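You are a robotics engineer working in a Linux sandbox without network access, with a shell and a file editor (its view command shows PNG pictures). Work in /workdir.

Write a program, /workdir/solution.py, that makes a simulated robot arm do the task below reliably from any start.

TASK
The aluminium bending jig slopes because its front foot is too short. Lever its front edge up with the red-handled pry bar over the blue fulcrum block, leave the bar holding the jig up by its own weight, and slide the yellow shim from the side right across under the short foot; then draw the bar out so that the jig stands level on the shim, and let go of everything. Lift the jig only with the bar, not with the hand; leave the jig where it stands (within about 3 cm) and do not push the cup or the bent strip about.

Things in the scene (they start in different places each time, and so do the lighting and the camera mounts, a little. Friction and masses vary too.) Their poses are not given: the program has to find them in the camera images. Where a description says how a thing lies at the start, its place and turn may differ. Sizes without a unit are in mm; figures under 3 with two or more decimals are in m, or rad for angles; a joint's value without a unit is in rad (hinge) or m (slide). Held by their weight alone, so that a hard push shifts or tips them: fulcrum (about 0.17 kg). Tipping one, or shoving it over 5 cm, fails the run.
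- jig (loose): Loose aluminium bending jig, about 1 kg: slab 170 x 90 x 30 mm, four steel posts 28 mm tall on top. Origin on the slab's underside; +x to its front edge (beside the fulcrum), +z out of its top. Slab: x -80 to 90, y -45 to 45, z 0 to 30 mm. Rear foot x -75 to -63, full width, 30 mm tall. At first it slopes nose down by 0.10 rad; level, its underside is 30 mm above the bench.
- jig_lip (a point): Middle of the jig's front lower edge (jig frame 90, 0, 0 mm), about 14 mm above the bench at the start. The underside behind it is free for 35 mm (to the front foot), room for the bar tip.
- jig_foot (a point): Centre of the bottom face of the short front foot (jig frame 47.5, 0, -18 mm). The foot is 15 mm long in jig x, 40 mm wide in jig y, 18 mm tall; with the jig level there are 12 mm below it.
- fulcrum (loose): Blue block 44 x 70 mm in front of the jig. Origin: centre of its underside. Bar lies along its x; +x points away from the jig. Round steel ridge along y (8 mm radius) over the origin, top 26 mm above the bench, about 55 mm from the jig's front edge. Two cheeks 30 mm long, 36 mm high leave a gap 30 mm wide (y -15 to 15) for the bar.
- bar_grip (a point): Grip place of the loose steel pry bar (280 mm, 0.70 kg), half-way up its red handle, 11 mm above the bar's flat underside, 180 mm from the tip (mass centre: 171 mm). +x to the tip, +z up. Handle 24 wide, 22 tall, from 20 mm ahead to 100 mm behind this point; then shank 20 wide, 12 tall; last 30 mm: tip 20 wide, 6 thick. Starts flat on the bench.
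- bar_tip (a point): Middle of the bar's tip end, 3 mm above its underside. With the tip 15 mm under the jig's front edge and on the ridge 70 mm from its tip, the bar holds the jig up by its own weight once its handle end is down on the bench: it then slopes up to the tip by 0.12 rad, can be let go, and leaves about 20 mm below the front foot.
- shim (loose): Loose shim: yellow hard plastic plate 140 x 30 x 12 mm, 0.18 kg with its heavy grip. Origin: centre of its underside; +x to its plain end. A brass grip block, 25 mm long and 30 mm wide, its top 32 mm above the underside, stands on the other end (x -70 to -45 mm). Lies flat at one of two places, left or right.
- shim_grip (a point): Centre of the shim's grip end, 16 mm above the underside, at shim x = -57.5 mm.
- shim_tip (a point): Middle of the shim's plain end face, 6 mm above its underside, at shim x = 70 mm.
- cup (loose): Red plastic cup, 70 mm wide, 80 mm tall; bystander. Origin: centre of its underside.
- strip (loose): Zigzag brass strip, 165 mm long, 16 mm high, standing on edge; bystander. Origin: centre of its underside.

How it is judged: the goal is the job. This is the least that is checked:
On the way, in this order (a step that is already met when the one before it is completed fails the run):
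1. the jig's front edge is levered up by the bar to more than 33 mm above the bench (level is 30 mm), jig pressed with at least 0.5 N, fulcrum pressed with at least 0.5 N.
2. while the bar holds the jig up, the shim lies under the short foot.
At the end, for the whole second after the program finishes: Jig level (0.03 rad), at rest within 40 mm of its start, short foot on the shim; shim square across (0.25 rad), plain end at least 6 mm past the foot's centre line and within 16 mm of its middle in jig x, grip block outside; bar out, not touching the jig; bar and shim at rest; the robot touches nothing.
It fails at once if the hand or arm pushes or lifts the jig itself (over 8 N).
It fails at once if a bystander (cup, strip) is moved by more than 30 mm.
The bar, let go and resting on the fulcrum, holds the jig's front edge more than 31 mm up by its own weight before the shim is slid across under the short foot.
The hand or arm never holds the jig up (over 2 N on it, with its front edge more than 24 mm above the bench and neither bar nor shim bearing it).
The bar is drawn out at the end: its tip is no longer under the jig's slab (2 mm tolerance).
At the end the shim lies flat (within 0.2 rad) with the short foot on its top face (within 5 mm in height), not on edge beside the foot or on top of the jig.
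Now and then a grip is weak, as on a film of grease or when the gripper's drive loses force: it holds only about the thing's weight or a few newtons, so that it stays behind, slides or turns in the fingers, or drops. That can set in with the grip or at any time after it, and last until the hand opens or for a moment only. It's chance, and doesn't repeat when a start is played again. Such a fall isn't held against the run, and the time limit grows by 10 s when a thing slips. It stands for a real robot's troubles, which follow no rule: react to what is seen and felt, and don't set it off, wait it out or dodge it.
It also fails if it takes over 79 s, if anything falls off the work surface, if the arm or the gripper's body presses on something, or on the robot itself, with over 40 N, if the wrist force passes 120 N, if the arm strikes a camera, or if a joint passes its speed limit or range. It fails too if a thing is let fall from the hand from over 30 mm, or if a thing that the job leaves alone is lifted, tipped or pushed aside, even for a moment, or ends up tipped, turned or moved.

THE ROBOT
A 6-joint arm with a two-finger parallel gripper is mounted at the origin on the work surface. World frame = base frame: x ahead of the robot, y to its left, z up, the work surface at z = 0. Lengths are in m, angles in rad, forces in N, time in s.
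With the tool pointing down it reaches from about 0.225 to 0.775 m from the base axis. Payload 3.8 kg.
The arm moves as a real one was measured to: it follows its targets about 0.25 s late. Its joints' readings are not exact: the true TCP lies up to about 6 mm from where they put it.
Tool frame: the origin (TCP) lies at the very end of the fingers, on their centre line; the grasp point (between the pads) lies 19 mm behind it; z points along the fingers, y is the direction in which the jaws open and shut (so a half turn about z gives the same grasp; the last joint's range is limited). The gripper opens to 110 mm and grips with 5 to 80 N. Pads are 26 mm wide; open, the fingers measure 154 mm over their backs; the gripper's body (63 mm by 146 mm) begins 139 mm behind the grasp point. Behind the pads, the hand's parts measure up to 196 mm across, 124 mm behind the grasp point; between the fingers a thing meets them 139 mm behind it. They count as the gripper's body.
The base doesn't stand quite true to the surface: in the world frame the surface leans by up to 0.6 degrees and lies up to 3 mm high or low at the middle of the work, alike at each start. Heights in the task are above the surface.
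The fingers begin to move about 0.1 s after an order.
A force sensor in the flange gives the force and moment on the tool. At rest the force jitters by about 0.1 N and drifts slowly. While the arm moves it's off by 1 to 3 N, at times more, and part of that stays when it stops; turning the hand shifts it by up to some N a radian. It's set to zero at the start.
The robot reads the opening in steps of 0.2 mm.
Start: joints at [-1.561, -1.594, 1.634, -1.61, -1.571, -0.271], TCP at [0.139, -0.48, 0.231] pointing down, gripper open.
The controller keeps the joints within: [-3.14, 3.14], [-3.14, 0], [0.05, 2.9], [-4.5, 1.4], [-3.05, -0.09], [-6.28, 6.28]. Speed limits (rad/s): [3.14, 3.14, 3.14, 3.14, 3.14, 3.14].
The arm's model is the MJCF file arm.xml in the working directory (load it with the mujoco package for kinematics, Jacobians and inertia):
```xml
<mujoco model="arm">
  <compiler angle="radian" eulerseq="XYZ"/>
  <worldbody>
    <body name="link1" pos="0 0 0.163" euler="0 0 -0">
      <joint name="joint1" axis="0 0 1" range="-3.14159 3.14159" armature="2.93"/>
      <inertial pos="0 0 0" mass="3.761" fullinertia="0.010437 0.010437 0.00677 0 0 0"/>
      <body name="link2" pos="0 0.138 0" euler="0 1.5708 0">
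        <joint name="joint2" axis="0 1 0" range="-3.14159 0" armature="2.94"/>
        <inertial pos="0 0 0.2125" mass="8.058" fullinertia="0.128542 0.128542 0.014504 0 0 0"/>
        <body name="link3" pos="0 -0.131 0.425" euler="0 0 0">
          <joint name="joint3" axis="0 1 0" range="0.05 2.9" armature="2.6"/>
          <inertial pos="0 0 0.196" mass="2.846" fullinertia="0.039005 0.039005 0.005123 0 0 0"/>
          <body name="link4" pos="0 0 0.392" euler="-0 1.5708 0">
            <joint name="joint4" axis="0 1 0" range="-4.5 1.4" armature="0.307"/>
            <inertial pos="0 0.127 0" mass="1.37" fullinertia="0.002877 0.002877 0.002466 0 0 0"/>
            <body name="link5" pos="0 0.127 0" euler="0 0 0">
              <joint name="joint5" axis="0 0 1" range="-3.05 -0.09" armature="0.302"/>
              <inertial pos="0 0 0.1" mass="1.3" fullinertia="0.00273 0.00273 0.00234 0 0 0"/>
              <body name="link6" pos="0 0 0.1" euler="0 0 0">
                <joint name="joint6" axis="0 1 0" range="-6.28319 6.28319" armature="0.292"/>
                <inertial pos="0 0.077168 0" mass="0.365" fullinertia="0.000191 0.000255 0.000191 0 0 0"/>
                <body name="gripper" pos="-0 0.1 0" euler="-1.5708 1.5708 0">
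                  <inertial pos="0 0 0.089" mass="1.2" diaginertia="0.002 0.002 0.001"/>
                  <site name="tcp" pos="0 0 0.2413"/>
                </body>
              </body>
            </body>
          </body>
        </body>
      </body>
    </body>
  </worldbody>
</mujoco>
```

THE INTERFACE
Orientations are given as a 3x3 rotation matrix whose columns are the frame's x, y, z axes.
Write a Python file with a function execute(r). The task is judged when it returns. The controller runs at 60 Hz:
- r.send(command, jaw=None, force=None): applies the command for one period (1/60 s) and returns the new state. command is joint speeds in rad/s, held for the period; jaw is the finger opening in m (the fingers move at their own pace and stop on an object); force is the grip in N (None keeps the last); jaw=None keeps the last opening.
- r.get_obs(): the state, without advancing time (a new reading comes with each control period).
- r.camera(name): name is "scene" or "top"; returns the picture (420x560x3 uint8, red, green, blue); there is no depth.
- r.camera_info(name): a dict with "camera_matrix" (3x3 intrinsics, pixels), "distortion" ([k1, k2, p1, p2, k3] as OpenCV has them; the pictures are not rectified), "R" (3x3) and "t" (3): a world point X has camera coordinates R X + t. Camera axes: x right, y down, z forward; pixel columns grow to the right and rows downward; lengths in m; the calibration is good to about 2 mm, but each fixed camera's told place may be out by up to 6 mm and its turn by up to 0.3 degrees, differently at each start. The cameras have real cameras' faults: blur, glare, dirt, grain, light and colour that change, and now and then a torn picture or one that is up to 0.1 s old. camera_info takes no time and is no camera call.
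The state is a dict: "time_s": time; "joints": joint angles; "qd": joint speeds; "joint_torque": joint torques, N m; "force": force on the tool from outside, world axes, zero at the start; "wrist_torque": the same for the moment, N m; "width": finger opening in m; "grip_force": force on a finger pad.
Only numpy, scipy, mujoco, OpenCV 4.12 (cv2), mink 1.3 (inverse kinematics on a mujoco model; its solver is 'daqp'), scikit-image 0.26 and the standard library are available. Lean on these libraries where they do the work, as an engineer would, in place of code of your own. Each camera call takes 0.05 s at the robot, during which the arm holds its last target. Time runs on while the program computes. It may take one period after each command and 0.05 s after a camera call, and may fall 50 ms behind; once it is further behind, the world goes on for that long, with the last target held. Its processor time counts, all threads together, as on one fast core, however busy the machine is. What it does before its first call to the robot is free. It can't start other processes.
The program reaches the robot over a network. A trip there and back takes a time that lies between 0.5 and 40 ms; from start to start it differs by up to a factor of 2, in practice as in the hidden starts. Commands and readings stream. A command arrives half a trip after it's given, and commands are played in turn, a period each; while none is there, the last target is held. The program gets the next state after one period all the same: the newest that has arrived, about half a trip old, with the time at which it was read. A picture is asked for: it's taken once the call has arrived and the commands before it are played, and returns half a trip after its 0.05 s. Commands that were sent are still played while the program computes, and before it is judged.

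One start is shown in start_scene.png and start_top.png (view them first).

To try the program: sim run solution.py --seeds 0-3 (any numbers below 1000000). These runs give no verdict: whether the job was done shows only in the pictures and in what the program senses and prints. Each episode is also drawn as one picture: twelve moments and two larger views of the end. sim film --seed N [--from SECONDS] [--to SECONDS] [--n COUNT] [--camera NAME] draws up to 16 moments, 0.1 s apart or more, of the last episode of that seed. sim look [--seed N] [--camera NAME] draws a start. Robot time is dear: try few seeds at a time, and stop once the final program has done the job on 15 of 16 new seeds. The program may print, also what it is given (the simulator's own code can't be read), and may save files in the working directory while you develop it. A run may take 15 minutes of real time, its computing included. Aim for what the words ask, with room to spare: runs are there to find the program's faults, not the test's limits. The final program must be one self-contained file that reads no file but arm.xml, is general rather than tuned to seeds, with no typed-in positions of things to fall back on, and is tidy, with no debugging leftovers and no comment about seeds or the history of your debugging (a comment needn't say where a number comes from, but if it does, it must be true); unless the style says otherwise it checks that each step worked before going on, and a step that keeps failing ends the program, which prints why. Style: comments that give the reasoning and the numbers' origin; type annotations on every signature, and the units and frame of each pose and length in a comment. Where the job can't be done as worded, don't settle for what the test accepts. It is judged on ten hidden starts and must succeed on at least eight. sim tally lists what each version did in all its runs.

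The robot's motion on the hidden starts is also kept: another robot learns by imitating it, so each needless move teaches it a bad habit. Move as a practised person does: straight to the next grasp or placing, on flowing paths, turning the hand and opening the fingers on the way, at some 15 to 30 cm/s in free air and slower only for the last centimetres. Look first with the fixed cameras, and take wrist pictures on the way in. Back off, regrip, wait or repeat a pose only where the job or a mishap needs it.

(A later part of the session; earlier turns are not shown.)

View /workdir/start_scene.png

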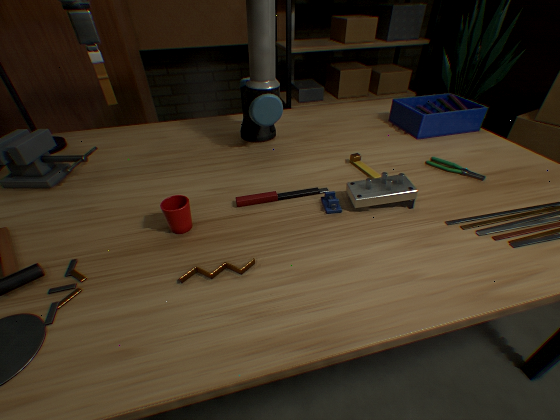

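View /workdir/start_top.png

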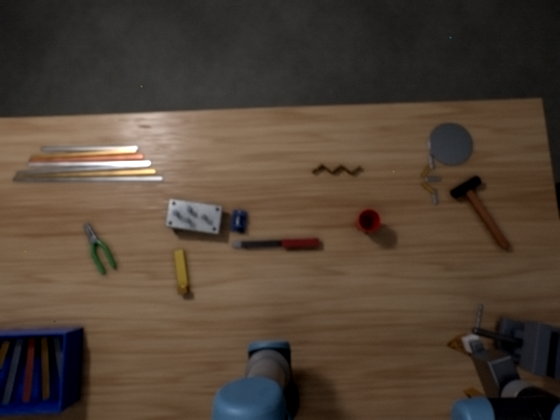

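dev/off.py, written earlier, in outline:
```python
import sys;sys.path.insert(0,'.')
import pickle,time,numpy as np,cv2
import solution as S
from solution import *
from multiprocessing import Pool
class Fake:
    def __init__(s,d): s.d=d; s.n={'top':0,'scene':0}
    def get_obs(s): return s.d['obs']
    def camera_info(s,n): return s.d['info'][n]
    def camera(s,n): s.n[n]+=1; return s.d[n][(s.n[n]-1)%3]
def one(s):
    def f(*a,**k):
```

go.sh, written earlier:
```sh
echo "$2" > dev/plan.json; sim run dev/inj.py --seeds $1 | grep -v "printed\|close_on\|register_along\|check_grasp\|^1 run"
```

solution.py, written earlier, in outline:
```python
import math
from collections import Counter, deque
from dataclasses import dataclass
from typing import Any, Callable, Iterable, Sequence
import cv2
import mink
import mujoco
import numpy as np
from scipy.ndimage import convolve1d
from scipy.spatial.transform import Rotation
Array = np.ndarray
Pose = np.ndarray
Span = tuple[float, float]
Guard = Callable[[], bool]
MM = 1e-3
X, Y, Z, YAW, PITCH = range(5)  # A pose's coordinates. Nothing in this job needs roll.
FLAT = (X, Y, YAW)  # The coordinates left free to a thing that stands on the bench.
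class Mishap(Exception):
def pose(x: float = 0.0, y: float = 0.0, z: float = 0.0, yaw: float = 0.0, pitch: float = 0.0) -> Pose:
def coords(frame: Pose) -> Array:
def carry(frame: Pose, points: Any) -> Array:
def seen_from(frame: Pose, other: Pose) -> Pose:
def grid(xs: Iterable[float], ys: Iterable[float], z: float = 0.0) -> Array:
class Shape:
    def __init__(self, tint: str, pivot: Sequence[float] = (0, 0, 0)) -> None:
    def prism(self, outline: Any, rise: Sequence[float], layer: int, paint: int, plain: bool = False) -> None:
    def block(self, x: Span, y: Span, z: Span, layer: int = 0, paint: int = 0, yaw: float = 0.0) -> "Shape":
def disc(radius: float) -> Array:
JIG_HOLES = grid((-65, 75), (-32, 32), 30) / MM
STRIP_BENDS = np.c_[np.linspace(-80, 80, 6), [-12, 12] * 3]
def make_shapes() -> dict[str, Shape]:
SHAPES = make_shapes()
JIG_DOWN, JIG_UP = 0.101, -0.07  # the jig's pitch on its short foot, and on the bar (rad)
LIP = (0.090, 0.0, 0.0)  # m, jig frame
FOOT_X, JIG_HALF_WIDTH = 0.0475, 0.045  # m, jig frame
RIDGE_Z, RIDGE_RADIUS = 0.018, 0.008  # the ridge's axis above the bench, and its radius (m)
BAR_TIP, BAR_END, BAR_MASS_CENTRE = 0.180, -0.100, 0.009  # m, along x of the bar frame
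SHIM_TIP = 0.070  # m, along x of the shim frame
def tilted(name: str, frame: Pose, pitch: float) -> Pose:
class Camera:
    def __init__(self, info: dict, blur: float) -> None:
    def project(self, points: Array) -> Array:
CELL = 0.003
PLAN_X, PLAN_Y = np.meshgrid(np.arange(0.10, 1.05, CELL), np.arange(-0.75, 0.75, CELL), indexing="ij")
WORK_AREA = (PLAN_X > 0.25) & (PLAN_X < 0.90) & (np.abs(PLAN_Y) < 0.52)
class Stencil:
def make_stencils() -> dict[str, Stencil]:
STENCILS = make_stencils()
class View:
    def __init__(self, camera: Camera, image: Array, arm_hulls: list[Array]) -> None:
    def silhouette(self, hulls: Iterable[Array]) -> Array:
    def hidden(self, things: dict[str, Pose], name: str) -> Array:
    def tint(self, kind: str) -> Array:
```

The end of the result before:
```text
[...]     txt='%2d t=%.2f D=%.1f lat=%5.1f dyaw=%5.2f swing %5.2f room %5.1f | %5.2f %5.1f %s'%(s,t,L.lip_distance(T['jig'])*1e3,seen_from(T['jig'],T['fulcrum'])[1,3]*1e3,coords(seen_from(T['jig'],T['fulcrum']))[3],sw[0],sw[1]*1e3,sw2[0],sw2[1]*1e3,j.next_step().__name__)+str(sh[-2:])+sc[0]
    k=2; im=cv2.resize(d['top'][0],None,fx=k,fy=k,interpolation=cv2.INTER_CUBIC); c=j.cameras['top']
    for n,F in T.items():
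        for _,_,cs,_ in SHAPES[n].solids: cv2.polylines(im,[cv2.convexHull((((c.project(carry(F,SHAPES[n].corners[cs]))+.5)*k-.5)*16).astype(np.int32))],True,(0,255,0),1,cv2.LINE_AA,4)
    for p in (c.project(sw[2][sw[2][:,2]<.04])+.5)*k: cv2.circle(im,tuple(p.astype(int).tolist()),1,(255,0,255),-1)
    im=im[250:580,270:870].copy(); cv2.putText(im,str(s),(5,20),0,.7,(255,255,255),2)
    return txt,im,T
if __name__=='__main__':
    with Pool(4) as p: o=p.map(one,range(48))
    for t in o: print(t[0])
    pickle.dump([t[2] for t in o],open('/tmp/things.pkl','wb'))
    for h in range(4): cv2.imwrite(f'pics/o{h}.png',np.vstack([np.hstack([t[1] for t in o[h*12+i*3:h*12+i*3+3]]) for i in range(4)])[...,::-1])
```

```bash
cd /workdir && export OMP_NUM_THREADS=1 OPENBLAS_NUM_THREADS=1; python dev/off.py | cut -c1-100; python - <<'E'
import sys;sys.path.insert(0,'.');sys.path.insert(0,'dev')
import pickle,numpy as np
from solution import *
from off import Fake
A=pickle.load(open('/tmp/things.pkl','rb'))
j=Job(Fake(pickle.load(open('data/s0.pkl','rb'))))
for s,T in enumerate(A):
    j.things=T
    c=coords(seen_from(j.shim_at(0),T['shim']))
    print(s,'bar room %.0f shim room %.0f'%(j.room('bar',T['bar'])*1e3,j.room('shim',T['shim'])*1e3),'shim rel',(c[:2]*1e3).round(),c[3].round(2),'jig',coords(T['jig'])[[0,1,3]].round(2))
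E
```

```text
 0 t=0.91 D=54.7 lat= -6.3 dyaw=-0.03 swing -0.18 room  -5.1 |  0.00  74.2 clear_shim[1.0, 0.99]jig 
 1 t=0.62 D=56.8 lat=  2.2 dyaw= 0.01 swing  0.26 room   2.4 |  0.26   2.4 lever_up[1.0, 1.0]jig 1.0
 2 t=0.64 D=54.4 lat=  5.6 dyaw= 0.03 swing  0.00 room 101.7 |  0.00 101.7 lever_up[1.0, 1.0]jig 1.5
 3 t=0.68 D=56.7 lat=  7.7 dyaw= 0.03 swing  0.00 room  37.2 |  0.00  37.2 lever_up[1.0, 0.98]jig 1.
 4 t=0.56 D=55.1 lat=  7.8 dyaw= 0.03 swing  0.00 room  70.4 |  0.00  70.4 lever_up[1.0, 0.98]jig 1.
 5 t=0.59 D=58.7 lat=  8.8 dyaw= 0.05 swing  0.00 room  47.7 |  0.00  83.6 lever_up[1.0, 1.0]jig 1.4
 6 t=0.87 D=52.7 lat=  4.1 dyaw= 0.02 swing  0.00 room 150.5 |  0.00 150.5 lever_up[1.0, 0.98]jig 1.
 7 t=0.88 D=57.1 lat= -8.5 dyaw=-0.05 swing  0.00 room  77.5 |  0.00  77.5 lever_up[0.67, 0.95]jig 1
 8 t=0.61 D=52.5 lat=  6.4 dyaw= 0.02 swing  0.00 room 108.1 |  0.00 108.1 lever_up[1.0, 0.98]jig 1.
 9 t=0.80 D=53.4 lat=-13.2 dyaw=-0.06 swing -0.02 room   8.7 | -0.02   8.7 lever_up[1.0, 0.99]jig 1.
10 t=0.63 D=55.5 lat= -0.8 dyaw=-0.04 swing  0.00 room  53.3 |  0.00  53.3 lever_up[1.0, 0.98]jig 1.
11 t=0.68 D=57.7 lat=  4.8 dyaw= 0.04 swing  0.00 room 123.2 |  0.00 212.9 lever_up[1.0, 1.0]jig 0.8
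12 t=0.61 D=55.6 lat=  7.0 dyaw= 0.04 swing  0.00 room  55.4 |  0.00  69.2 lever_up[1.0, 1.0]jig 1.4
13 t=0.90 D=59.2 lat=  4.7 dyaw= 0.04 swing  0.00 room 122.6 |  0.00 122.6 lever_up[1.0, 1.0]jig 1.3
14 t=0.69 D=54.7 lat= -3.7 dyaw=-0.03 swing -0.02 room   8.2 | -0.02   8.2 lever_up[1.0, 1.0]jig 1.3
15 t=0.69 D=55.4 lat=  4.5 dyaw=-0.01 swing  0.00 room 142.4 |  0.00 142.4 lever_up[1.0, 1.0]jig 1.3
16 t=0.63 D=54.4 lat= -2.3 dyaw=-0.04 swing  0.00 room  70.6 |  0.00  70.6 lever_up[1.0, 0.99]jig 1.
17 t=0.76 D=58.0 lat=  1.4 dyaw=-0.01 swing  0.00 room  11.7 |  0.00  11.7 lever_up[1.0, 0.98]jig 1.
18 t=0.71 D=49.7 lat= -1.1 dyaw=-0.01 swing  0.00 room 104.3 |  0.00 104.3 lever_up[1.0, 1.0]jig 1.1
19 t=0.69 D=56.8 lat= -1.8 dyaw=-0.02 swing  0.00 room 116.9 |  0.00 116.9 lever_up[0.58, 0.98]jig 1
20 t=0.85 D=55.6 lat= -1.3 dyaw=-0.05 swing  0.00 room  92.6 |  0.00  92.6 lever_up[1.0, 1.0]jig 1.4
21 t=0.76 D=55.2 lat=  3.3 dyaw= 0.05 swing  0.00 room  79.6 |  0.00  79.6 lever_up[1.0, 0.96]jig 1.
22 t=0.81 D=57.7 lat= -7.9 dyaw=-0.03 swing  0.00 room  30.8 |  0.00  30.8 lever_up[1.0, 0.84]jig 1.
23 t=0.95 D=54.0 lat=  2.9 dyaw= 0.02 swing  0.00 room 104.7 |  0.00 104.7 lever_up[1.0, 1.0]jig 1.3
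24 t=0.63 D=53.5 lat=  7.4 dyaw= 0.05 swing  0.00 room 119.6 |  0.00 119.6 lever_up[1.0, 0.99]jig 1.
25 t=0.63 D=58.7 lat= -2.9 dyaw=-0.05 swing  0.00 room 152.3 |  0.00 152.3 lever_up[1.0, 0.85]jig 1.
26 t=0.63 D=51.7 lat=  7.0 dyaw= 0.03 swing  0.00 room  38.2 |  0.00  38.2 lever_up[1.0, 1.0]jig 1.4
27 t=0.74 D=50.6 lat=  4.4 dyaw= 0.03 swing  0.00 room 109.9 |  0.00 109.9 lever_up[1.0, 1.0]jig 1.1
28 t=0.76 D=59.5 lat= -3.9 dyaw=-0.06 swing  0.00 room 139.9 |  0.00 139.9 lever_up[1.0, 0.99]jig 1.
29 t=0.55 D=58.0 lat=  8.6 dyaw= 0.02 swing  0.00 room  65.9 |  0.00  65.9 lever_up[0.67, 0.62]jig 1
30 t=0.78 D=52.4 lat=  2.6 dyaw= 0.05 swing  0.00 room  49.8 |  0.00 175.2 lever_up[1.0, 1.0]jig 1.4
31 t=0.97 D=54.0 lat= 11.2 dyaw= 0.03 swing  0.00 room  53.5 |  0.00  53.5 lever_up[1.0, 0.95]jig 1.
32 t=0.52 D=54.5 lat= -7.5 dyaw=-0.02 swing  0.00 room  58.0 |  0.00  58.0 lever_up[1.0, 1.0]jig 1.4
33 t=0.81 D=54.8 lat=  2.1 dyaw=-0.01 swing  0.00 room  55.1 |  0.00  55.1 lever_up[0.54, 0.98]jig 1
34 t=0.88 D=56.6 lat= -7.3 dyaw=-0.05 swing  0.00 room  65.5 |  0.00  65.5 lever_up[0.75, 0.51]jig 1
35 t=0.73 D=58.8 lat= -2.3 dyaw=-0.05 swing  0.24 room   3.4 |  0.24   3.4 lever_up[1.0, 0.96]jig 1.
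36 t=0.62 D=53.6 lat= -5.2 dyaw=-0.06 swing  0.00 room 131.0 |  0.00 131.0 lever_up[1.0, 0.99]jig 1.
37 t=0.59 D=56.8 lat=  9.1 dyaw= 0.04 swing  0.00 room 130.4 |  0.00 130.4 lever_up[1.0, 1.0]jig 1.3
38 t=0.56 D=51.7 lat=  2.0 dyaw=-0.02 swing  0.00 room 109.1 |  0.00 109.1 lever_up[1.0, 0.6]jig 1.4
39 t=0.59 D=54.9 lat=  2.6 dyaw= 0.03 swing  0.00 room 170.8 |  0.00 170.8 lever_up[1.0, 0.98]jig 1.
40 t=0.94 D=54.3 lat=  0.0 dyaw= 0.03 swing  0.00 room 155.7 |  0.00 155.7 lever_up[1.0, 0.99]jig 1.
41 t=0.59 D=53.2 lat=  0.9 dyaw=-0.02 swing  0.00 room  26.4 |  0.00  26.4 lever_up[1.0, 1.0]jig 1.3
42 t=0.79 D=58.8 lat=-10.5 dyaw=-0.04 swing  0.00 room  66.9 |  0.00  66.9 lever_up[1.0, 1.0]jig 1.4
43 t=0.64 D=55.4 lat=  7.6 dyaw= 0.03 swing  0.00 room  56.5 |  0.00  56.5 lever_up[1.0, 0.98]jig 1.
44 t=0.64 D=56.5 lat= -0.5 dyaw= 0.01 swing  0.00 room  31.6 |  0.00  31.6 lever_up[1.0, 0.99]jig 1.
45 t=0.63 D=55.5 lat= -3.0 dyaw=-0.01 swing -0.16 room   8.3 | -0.16   8.3 lever_up[1.0, 0.93]jig 1.
46 t=0.66 D=51.6 lat=  2.6 dyaw=-0.05 swing  0.00 room  73.3 |  0.00  74.9 lever_up[1.0, 1.0]jig 1.5
47 t=0.59 D=51.4 lat= -1.9 dyaw=-0.03 swing  0.00 room  38.7 |  0.00  38.7 lever_up[1.0, 0.97]jig 1.
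0 bar room 98 shim room 82 shim rel [  38. -265.] 0.11 jig [ 0.68  0.06 -1.74]
1 bar room 34 shim room 123 shim rel [-118.  254.] -0.49 jig [ 0.69  0.09 -1.47]
2 bar room 91 shim room 165 shim rel [  -6. -509.] 0.32 jig [ 0.68  0.19 -1.79]
3 bar room 38 shim room 52 shim rel [-66. 158.] 0.38 jig [ 0.65  0.16 -1.63]
4 bar room 28 shim room 123 shim rel [-211.   54.] -0.04 jig [ 0.69  0.16 -1.79]
5 bar room 28 shim room 105 shim rel [  29. -403.] 0.58 jig [ 0.65  0.08 -1.73]
6 bar room 106 shim room 240 shim rel [ -31. -525.] 0.15 jig [ 0.59  0.2  -1.67]
7 bar room 21 shim room 151 shim rel [-24. 295.] -0.09 jig [ 0.59  0.13 -1.66]
8 bar room 52 shim room 83 shim rel [-53. 212.] 0.11 jig [ 0.59  0.15 -1.55]
9 bar room 139 shim room 96 shim rel [ -67. -397.] 0.12 jig [ 0.68  0.18 -1.46]
10 bar room 40 shim room 205 shim rel [-160.  292.] 0.22 jig [ 0.66  0.1  -1.69]
11 bar room 46 shim room 59 shim rel [-99.  41.] 0.41 jig [ 0.58  0.24 -1.81]
12 bar room 32 shim room 57 shim rel [  27. -410.] 0.57 jig [ 0.69  0.17 -1.76]
13 bar room 102 shim room 344 shim rel [  -3. -697.] 0.22 jig [ 0.65  0.27 -1.75]
14 bar room 61 shim room 64 shim rel [-48. 266.] -0.06 jig [ 0.69  0.05 -1.46]
15 bar room 43 shim room 160 shim rel [-206.  111.] 0.34 jig [ 0.65  0.27 -1.77]
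16 bar room 124 shim room 124 shim rel [ -72. -493.] 0.05 jig [ 0.69  0.15 -1.62]
17 bar room 89 shim room 111 shim rel [-144.  191.] -0.22 jig [ 0.7   0.12 -1.65]
18 bar room 66 shim room 62 shim rel [-56. 217.] -0.29 jig [ 0.63  0.23 -1.73]
19 bar room 90 shim room 151 shim rel [-184.  163.] 0.47 jig [ 0.63  0.25 -1.74]
20 bar room 28 shim room 153 shim rel [-134. -396.] -0.03 jig [ 0.63  0.17 -1.55]
21 bar room 84 shim room 203 shim rel [ -87. -554.] 0.29 jig [ 0.7   0.18 -1.79]
22 bar room 120 shim room 205 shim rel [-189.  300.] 0.31 jig [ 0.68  0.09 -1.53]
23 bar room 36 shim room 151 shim rel [  25. -478.] 0.27 jig [ 0.64  0.24 -1.77]
24 bar room 37 shim room 209 shim rel [ -50. -571.] 0.17 jig [ 0.59  0.18 -1.66]
25 bar room 30 shim room 51 shim rel [-50. 204.] -0.26 jig [ 0.69  0.12 -1.61]
26 bar room 35 shim room 71 shim rel [-108.  169.] 0.03 jig [ 0.67  0.14 -1.58]
27 bar room 55 shim room 83 shim rel [-130. -533.] 0.11 jig [ 0.67  0.23 -1.7 ]
28 bar room 104 shim room 151 shim rel [ -40. -672.] 0.07 jig [ 0.66  0.28 -1.71]
29 bar room 28 shim room 263 shim rel [-239.  313.] 0.03 jig [ 0.66  0.07 -1.71]
30 bar room 73 shim room 128 shim rel [  16. -371.] 0.04 jig [ 0.57  0.03 -1.63]
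31 bar room 78 shim room 97 shim rel [-113.  218.] -0.31 jig [ 0.69  0.16 -1.66]
32 bar room 36 shim room 99 shim rel [-92. 234.] -0.17 jig [ 0.68  0.08 -1.65]
33 bar room 28 shim room 235 shim rel [-197.  274.] 0.56 jig [ 0.65  0.18 -1.69]
34 bar room 92 shim room 34 shim rel [-77.  96.] 0.1 jig [ 0.63  0.26 -1.52]
35 bar room 67 shim room 168 shim rel [-188.  232.] -0.19 jig [ 0.69  0.12 -1.42]
36 bar room 73 shim room 275 shim rel [-147. -548.] -0.36 jig [ 0.68  0.23 -1.6 ]
37 bar room 51 shim room 51 shim rel [-139. -489.] -0.14 jig [ 0.61  0.16 -1.6 ]
38 bar room 93 shim room 54 shim rel [-85. 155.] 0.28 jig [ 0.62  0.22 -1.56]
39 bar room 72 shim room 132 shim rel [-49. 256.] 0.23 jig [ 0.59  0.21 -1.71]
40 bar room 23 shim room 200 shim rel [   6. -522.] -0.15 jig [ 0.58  0.17 -1.77]
41 bar room 74 shim room 211 shim rel [-114. -562.] 0.17 jig [ 0.63  0.24 -1.49]
42 bar room 40 shim room 39 shim rel [-65. 183.] -0.24 jig [ 0.6   0.17 -1.51]
43 bar room 60 shim room 57 shim rel [ 63. 233.] -0.65 jig [ 0.58  0.08 -1.53]
44 bar room 32 shim room 35 shim rel [-170. -298.] -0.07 jig [ 0.67  0.1  -1.47]
45 bar room 92 shim room 89 shim rel [-135.  136.] -0.24 jig [ 0.68  0.14 -1.5 ]
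46 bar room 77 shim room 77 shim rel [ -68. -386.] 0.33 jig [ 0.64  0.2  -1.54]
47 bar room 105 shim room 74 shim rel [  19. -414.] 0.18 jig [ 0.68  0.15 -1.7 ]
```

```bash
cd /workdir && cat dev/plan.json; sh dev/go.sh 11 "$(cat dev/plan.json)"
```

```text
[[1,2.6,"drop",0.3]]
seed 11: ran (37.83 s, 1.99 s of it while the program computed)
  peaks (forces smoothed over 0.04 s; joint_speed as a share of its limit): {'wrist_N': 13.55, 'joint_speed': 0.58}
        fit bar 2 d [-0.2  4.7  0.  -0.  -0. ] pitch -0.000 share 0.98 cpu 0.08
        fit bar 1 d [ 0.8  0.3  0.9 -0.   8.2] pitch 0.528 share 0.96 cpu 0.07
       >>> inject [1, 2.6, 'drop', 0.3] at 6.6
    At 7.1 s, in lever_up: the bar slipped out of the fingers.
      7.1-  7.5 let_go [ 523.7  -70.3  131.8 1374.7  526.5]
        fit jig 2 d [ 4.4  2.3 -4.9 27.2 70.5] pitch 0.071 share 1.00 cpu 0.30
        fit fulcrum 2 d [-17.2   0.7   0.  -55.4  -0. ] pitch -0.000 share 0.82 cpu 0.06
        fit bar 2 d [ 65.7  69.3  -0.  259.7  -0. ] pitch -0.000 share 1.00 cpu 0.24
        fit jig 2 d [  2.2  -2.  -11.3 -19.1 161.2] pitch 0.091 share 1.00 cpu 0.23
        fit fulcrum 2 d [-0.3 -0.1  0.  10.8 -0. ] pitch -0.000 share 1.00 cpu 0.07
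        fit shim 2 d [ 30.6  -1.5   0.  -26.4  -0. ] pitch -0.000 share 1.00 cpu 0.14
        fit bar 2 d [ -2.8   0.8 -21.7 -30.8 200.6] pitch -0.049 share 1.00 cpu 0.24
      7.8- 11.9 resurvey 
        fit bar 1 d [-0.1  0.4  1.2 -0.  13.1] pitch 0.744 share 0.97 cpu 0.06
     17.1- 22.0 pry high -0.118 end [ 532.1   -4.2   11.  1329.7 -126.8] w 0.0216
     22.0- 22.3 let_go [ 532.1   -4.2   11.  1329.7 -126.8]
        fit jig 2 d [ -4.1  -1.5   4.2   5.8 -61.6] pitch -0.062 share 0.97 cpu 0.26
        fit bar 2 d [ 0.4  1.3 -0.   2.9 -0. ] pitch -0.118 share 1.00 cpu 0.10
     27.9- 28.2 let_go [ 542.3  204.3    0.6 -220.4   -0.6]
        fit shim 2 d [ 6.5 -1.9  0.   0.  -0. ] pitch -0.000 share 1.00 cpu 0.06
     35.0- 35.3 let_go [ 506.  -109.8    0.1 1329.7   -0. ]
        fit jig 2 d [  1.2   1.7   1.    1.9 -15.1] pitch -0.015 share 0.97 cpu 0.23
    Done: the jig stands on the shim, pitched by -0.015 rad.
    saved r_708482
seed 11 drawn, picture: /workdir/pics/film_70_11.png
```

```bash
cd /workdir && sh dev/go.sh 12 '[[1,4.0,"grease",30]]'; sh dev/go.sh 13 '[[1,5.6,"drop",0.3],[3,1.0,"grease",30]]'
```

```text
seed 12: ran (27.49 s, 0.74 s of it while the program computed)
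  peaks (forces smoothed over 0.04 s; joint_speed as a share of its limit): {'wrist_N': 9.01, 'joint_speed': 0.56}
        fit bar 2 d [-0.1  0.1  0.   0.  -0. ] pitch -0.000 share 0.99 cpu 0.04
        fit bar 1 d [ 4.3  0.6  0.3 -0.   6.9] pitch 0.548 share 0.97 cpu 0.06
       >>> inject [1, 4.0, 'grease', 30] at 7.8
      6.0- 10.4 pry high -0.127 end [ 655.1  -85.3   13.6 1424.9 -119.6] w 0.0235
     10.4- 10.7 let_go [ 655.1  -85.3   13.6 1424.9 -119.6]
        fit jig 2 d [ -1.6   0.4   6.6  -1.1 -97.2] pitch -0.097 share 1.00 cpu 0.15
        fit bar 2 d [ -2.8   3.4   0.4 -17.5  -0. ] pitch -0.127 share 0.99 cpu 0.11
     17.5- 17.8 let_go [ 647.4  122.9    0.1 -186.    -0.3]
        fit shim 2 d [-2.7 -2.6  0.  -0.  -0. ] pitch -0.000 share 1.00 cpu 0.07
     24.7- 25.1 let_go [ 638.6 -216.     0.  1425.    -0.3]
        fit jig 2 d [ -1.8   0.    0.9   1.2 -13.1] pitch -0.013 share 1.00 cpu 0.13
    Done: the jig stands on the shim, pitched by -0.013 rad.
    saved r_26cd9a
seed 12 drawn, picture: /workdir/pics/film_71_12.png
seed 13: ran (32.9 s, 1.15 s of it while the program computed)
  peaks (forces smoothed over 0.04 s; joint_speed as a share of its limit): {'wrist_N': 47.25, 'joint_speed': 0.57}
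        fit bar 2 d [-0.4 -2.3  0.  -0.  -0. ] pitch -0.000 share 1.00 cpu 0.09
        fit bar 1 d [ 4.4  0.6  0.3 -0.  11.6] pitch 0.523 share 0.95 cpu 0.09
       >>> inject [1, 5.6, 'drop', 0.3] at 9.6
    At 10.7 s, in lever_up: the hand ran into something.
     10.7- 11.0 let_go [ 617.4   14.3   25.3 1440.3  -35.9]
        fit jig 2 d [ -3.2   2.3   5.7  26.  -84.9] pitch -0.085 share 1.00 cpu 0.26
        fit fulcrum 2 d [ 0.1 -0.8  0.   2.8 -0. ] pitch -0.000 share 0.84 cpu 0.02
        fit bar 2 d [   4.2 -109.6    0.  -472.7   -0. ] pitch -0.000 share 0.95 cpu 0.14
        fit jig 2 d [ -0.5   0.1   0.8   0.4 -11.5] pitch -0.082 share 1.00 cpu 0.20
        fit fulcrum 2 d [ 0.1  0.8  0.  -5.5 -0. ] pitch -0.000 share 0.96 cpu 0.05
        fit shim 2 d [29.6  0.2  0.  -5.4 -0. ] pitch -0.000 share 1.00 cpu 0.08
        fit bar 2 d [  4.6   0.3 -13.7 -48.6 120.6] pitch -0.129 share 1.00 cpu 0.14
     11.4- 15.8 resurvey 
     23.1- 23.4 let_go [ 613.2  224.     0.4 -147.    -0.4]
        fit shim 2 d [-4.  -0.6  0.  -0.  -0. ] pitch -0.000 share 0.84 cpu 0.06
       >>> inject [3, 1.0, 'grease', 30] at 26.9
     30.1- 30.5 let_go [ 600.8 -116.1    0.4 1417.5   -0.1]
        fit jig 2 d [ -0.4   0.1   1.2   0.8 -17.1] pitch -0.017 share 1.00 cpu 0.14
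    Done: the jig stands on the shim, pitched by -0.017 rad.
    saved r_b683f4
seed 13 drawn, picture: /workdir/pics/film_72_13.png
```

```bash
cd /workdir && sh dev/go.sh 0 '[[3,1.5,"drop",0.5],[5,1.3,"drop",0.6]]'; sim run dev/run.py --seeds 1 | grep -v "printed\|close_on\|register_along\|check_grasp"; sim run dev/run.py --seeds 35 | grep -v "printed\|close_on\|register_along\|check_grasp"
```

```text
seed 0: ran (56.82 s, 2.86 s of it while the program computed)
  peaks (forces smoothed over 0.04 s; joint_speed as a share of its limit): {'wrist_N': 17.06, 'joint_speed': 0.59}
    At 4.0 s, in clear_shim: the grip on the shim went weak.
      4.8-  5.2 let_go [ 591.8 -235.6    0.3  -68.3   -0.3]
        fit jig 2 d [ 2.8  0.1 -6.9  2.3 98.4] pitch 0.098 share 1.00 cpu 0.17
        fit fulcrum 2 d [ 0.  -0.1  0.  -4.1 -0. ] pitch -0.000 share 1.00 cpu 0.04
        fit shim 2 d [ 32.4   1.3   0.  -18.8  -0. ] pitch -0.000 share 0.99 cpu 0.08
      9.9- 10.2 let_go [ 511.3   86.6   -1.1 -172.4   -0.2]
        fit bar 2 d [ 0.   2.6  0.   0.  -0. ] pitch -0.000 share 0.96 cpu 0.08
       >>> inject [3, 1.5, 'drop', 0.5] at 14.1
    At 14.8 s, in lever_up: the bar slipped out of the fingers.
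     14.8- 15.2 let_go [ 601.5 -252.5  143.9 1363.2  527.7]
        fit jig 2 d [ 2.6  0.3 -6.7 -0.8 94.7] pitch 0.095 share 1.00 cpu 0.19
        fit fulcrum 2 d [ 0.2 -0.4  0.  10.5 -0. ] pitch -0.000 share 0.96 cpu 0.04
        fit bar 2 d [  18.6 -170.6   -0.    36.2   -0. ] pitch -0.000 share 0.00 cpu 0.14
        fit jig 2 d [  3.9  -0.4 -11.9  -0.9 167.7] pitch 0.098 share 1.00 cpu 0.20
        fit fulcrum 2 d [-0.1  0.5  0.  -7.2 -0. ] pitch -0.000 share 1.00 cpu 0.04
        fit shim 2 d [ 25.9   2.6  -0.  -10.7  -0. ] pitch -0.000 share 1.00 cpu 0.09
        fit bar 2 d [ -9.9   0.7 -24.  -21.9 241.6] pitch -0.008 share 1.00 cpu 0.14
     15.6- 19.3 resurvey 
        fit bar 2 d [ 0.2 -0.   0.   0.  -0. ] pitch -0.000 share 0.99 cpu 0.09
        fit bar 1 d [-0.4 -0.1 -0.5 -0.   6.8] pitch 0.557 share 0.95 cpu 0.05
     24.4- 29.0 pry high -0.126 end [ 625.5 -185.5   12.6 1372.  -128. ] w 0.0197
     29.0- 29.4 let_go [ 625.5 -185.5   12.6 1372.  -128. ]
        fit jig 2 d [ -3.1  -0.1   5.4   2.9 -79.4] pitch -0.079 share 1.00 cpu 0.17
        fit bar 2 d [ 0.5  0.  -0.1 10.6 -0. ] pitch -0.126 share 0.99 cpu 0.08
       >>> inject [5, 1.3, 'drop', 0.6] at 33.6
    At 34.4 s, in slide_shim: the shim slipped out of the fingers.
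     34.4- 34.8 let_go [ 621.1   23.3    3.6 -171.2   -0.1]
        fit jig 2 d [ -3.2  -0.3   5.3  -2.5 -78.7] pitch -0.079 share 1.00 cpu 0.13
        fit fulcrum 2 d [ 0.2  0.   0.   7.6 -0. ] pitch -0.000 share 0.96 cpu 0.03
        fit shim 2 d [-5.5 -5.2  0.  -0.  -0. ] pitch -0.000 share 0.01 cpu 0.04
        fit jig 2 d [  0.2   0.4   0.7   5.8 -10.7] pitch -0.081 share 1.00 cpu 0.21
        fit fulcrum 2 d [-0.5 -0.1  0.   0.4 -0. ] pitch -0.000 share 1.00 cpu 0.07
        fit shim 2 d [-31.5  -1.1   0.   -7.3  -0. ] pitch -0.000 share 1.00 cpu 0.08
        fit bar 2 d [  1.3   1.1 -13.   44.2 114.6] pitch -0.135 share 1.00 cpu 0.15
     35.2- 39.6 resurvey 
     44.9- 45.2 let_go [ 635.5   20.8    0.3 -167.9   -0.1]
        fit shim 2 d [ 2.1  0.8  0.  -0.  -0. ] pitch -0.000 share 0.99 cpu 0.04
    At 48.2 s, in draw_bar: the grip on the bar went weak.
     48.2- 48.5 let_go [ 625.7 -184.6   12.7 1370.8 -134.8]
        fit jig 2 d [ -2.1   0.4   5.9   1.7 -87.7] pitch -0.088 share 1.00 cpu 0.21
        fit fulcrum 2 d [ 0.1  0.3  0.   8.5 -0. ] pitch -0.000 share 0.99 cpu 0.06
        fit bar 2 d [29.1  0.  -4.  -0.2 -0. ] pitch -0.135 share 0.98 cpu 0.12
     54.0- 54.3 let_go [ 603.6 -311.6    0.3 1370.6   -0.4]
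        fit jig 2 d [-0.1  0.2  0.4  0.3 -5.2] pitch -0.005 share 1.00 cpu 0.13
    Done: the jig stands on the shim, pitched by -0.005 rad.
    saved r_69f322
seed 0 drawn, picture: /workdir/pics/film_73_0.png
seed 1: ran (29.49 s, 1.23 s of it while the program computed)
  peaks (forces smoothed over 0.04 s; joint_speed as a share of its limit): {'wrist_N': 9.16, 'joint_speed': 0.54}
        fit bar 2 d [ 0.5  0.9  0.  -0.  -0. ] pitch -0.000 share 0.98 cpu 0.06
        fit bar 1 d [ 2.8 -0.4  0.7 -0.  11.5] pitch 0.543 share 0.93 cpu 0.09
      6.8- 11.6 pry high -0.129 end [ 742.9 -160.    14.2 1936.  -119.5] w 0.0214
     11.6- 11.9 let_go [ 742.9 -160.    14.2 1936.  -119.5]
        fit jig 2 d [ -1.8   0.7   5.9  10.4 -87.6] pitch -0.088 share 1.00 cpu 0.14
        fit bar 2 d [  0.4   3.7  -0.  -11.7  -0. ] pitch -0.129 share 1.00 cpu 0.12
     19.1- 19.4 let_go [660.1  30.8   1.2 109.2  -0.4]
        fit shim 2 d [ 0.5 -0.3  0.   0.  -0. ] pitch -0.000 share 1.00 cpu 0.04
     26.6- 27.0 let_go [ 661.5 -261.5   -0.4 1936.1   -0.7]
        fit jig 2 d [ -0.5   0.1   0.8  -9.8 -11.8] pitch -0.012 share 1.00 cpu 0.18
    Done: the jig stands on the shim, pitched by -0.012 rad.
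    saved r_9c64a5
seed 1 drawn, picture: /workdir/pics/film_74_1.png
1 run
seed 35: ran (31.03 s, 1.3 s of it while the program computed)
  peaks (forces smoothed over 0.04 s; joint_speed as a share of its limit): {'wrist_N': 10.0, 'joint_speed': 0.54}
        fit bar 2 d [ 0.1 -0.1  0.  -0.  -0. ] pitch -0.000 share 0.97 cpu 0.04
    At 4.3 s, in lever_up: the grip on the bar went weak.
      4.8-  5.1 let_go [ 525.5 -132.9    3.  1378.1    0.1]
        fit jig 2 d [  2.5  -0.2  -7.5  -3.7 105.9] pitch 0.106 share 1.00 cpu 0.14
        fit fulcrum 2 d [-0.1 -0.1  0.  -1.2 -0. ] pitch -0.000 share 0.95 cpu 0.02
        fit bar 2 d [30.2  0.3  0.  -3.  -0. ] pitch -0.000 share 0.97 cpu 0.08
        fit bar 2 d [ 0.1  0.2  0.  -0.  -0. ] pitch -0.000 share 0.98 cpu 0.06
        fit bar 1 d [ 1.3 -0.2  0.5 -0.  12.5] pitch 0.526 share 0.93 cpu 0.09
      8.8- 13.4 pry high -0.129 end [ 738.4 -126.    14.2 1910.3 -118.6] w 0.0197
     13.4- 13.7 let_go [ 738.4 -126.    14.2 1910.3 -118.6]
        fit jig 2 d [ -2.3  -0.1   5.9   2.1 -87.1] pitch -0.087 share 1.00 cpu 0.19
        fit bar 2 d [  1.7   4.2  -0.2 -18.1  -0. ] pitch -0.129 share 0.99 cpu 0.21
     20.7- 21.0 let_go [655.7  65.4   1.6 155.9  -0.2]
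        fit shim 2 d [-0.  -0.3  0.   0.  -0. ] pitch -0.000 share 1.00 cpu 0.05
     28.2- 28.6 let_go [ 653.9 -267.2   -0.2 1910.4   -0.8]
        fit jig 2 d [ 0.2  0.2  0.2 -3.3 -2.6] pitch -0.003 share 1.00 cpu 0.14
    Done: the jig stands on the shim, pitched by -0.003 rad.
    saved r_45a200
seed 35 drawn, picture: /workdir/pics/film_75_35.png
1 run
```

View /workdir/pics/film_74_1.png

```bash
cd /workdir && sim tally | tail -5; sim --help 2>&1 | head -30
```

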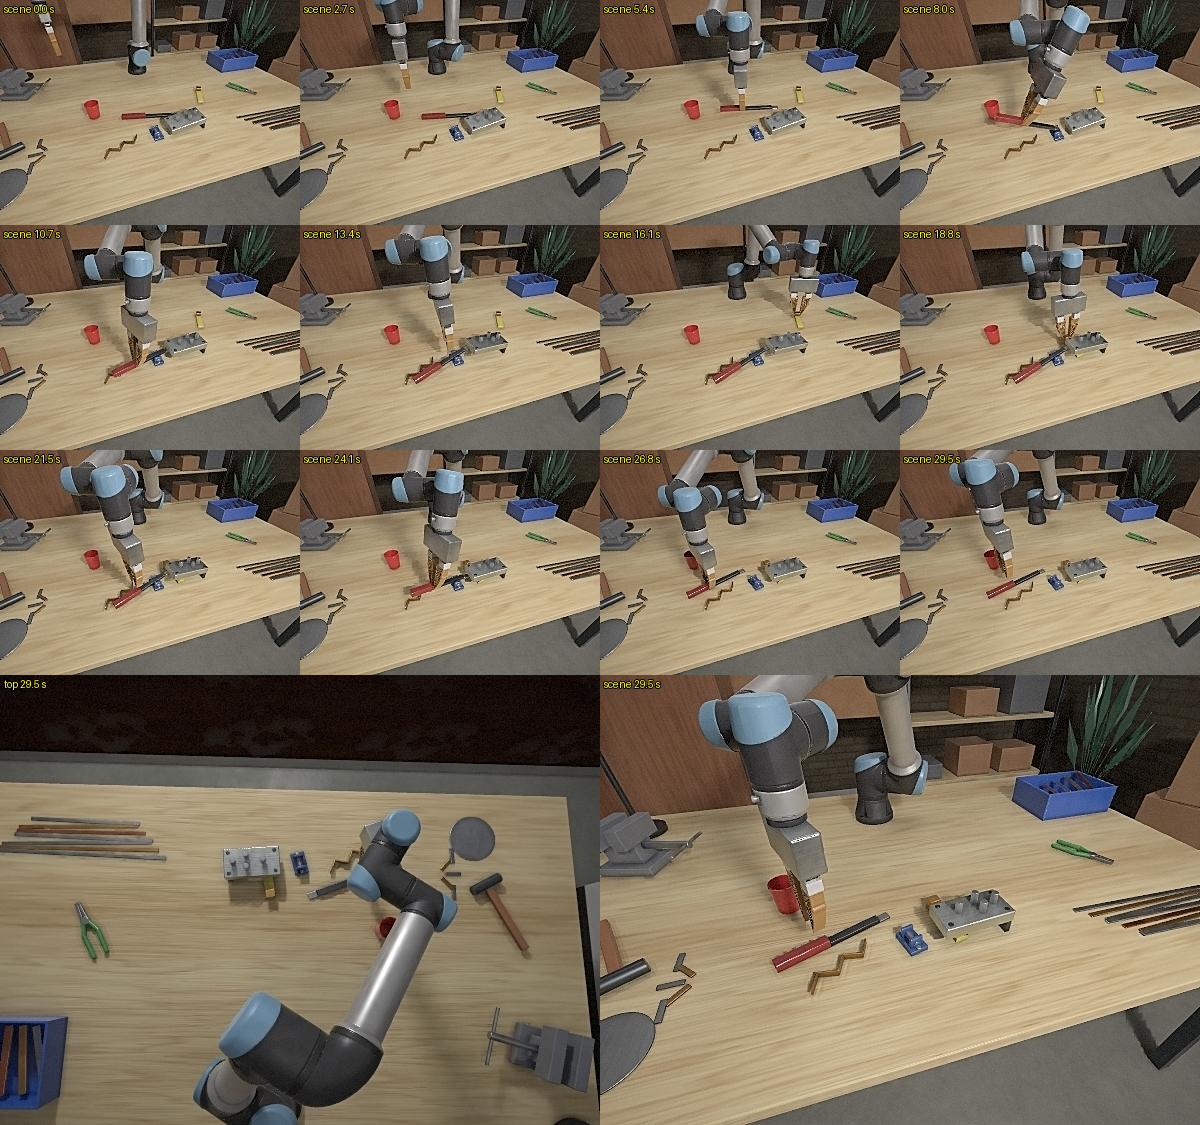

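```text
version 6, dev/exp2.py: 1 runs, on seeds 8; peak wrist force 25 N, highest fall 0 mm, largest shift of a thing to be left alone 0 mm
version 7, dev/exp2.py: 4 runs, on seeds 6-7,12-13; peak wrist force 6 N, highest fall 0 mm, largest shift of a thing to be left alone 0 mm
version 8, dev/run.py: 7 runs, on seeds 1,5-9,35; peak wrist force 15 N, highest fall 0 mm, largest shift of a thing to be left alone 25 mm
version 9, dev/inj.py: 6 runs, on seeds 0,10-13; peak wrist force 47 N, highest fall 78 mm, largest shift of a thing to be left alone 17 mm
The program as it stands hasn't run.
usage: sim [-h] {run,look,film,tally} ...

positional arguments:
  {run,look,film,tally}

options:
  -h, --help            show this help message and exit
```

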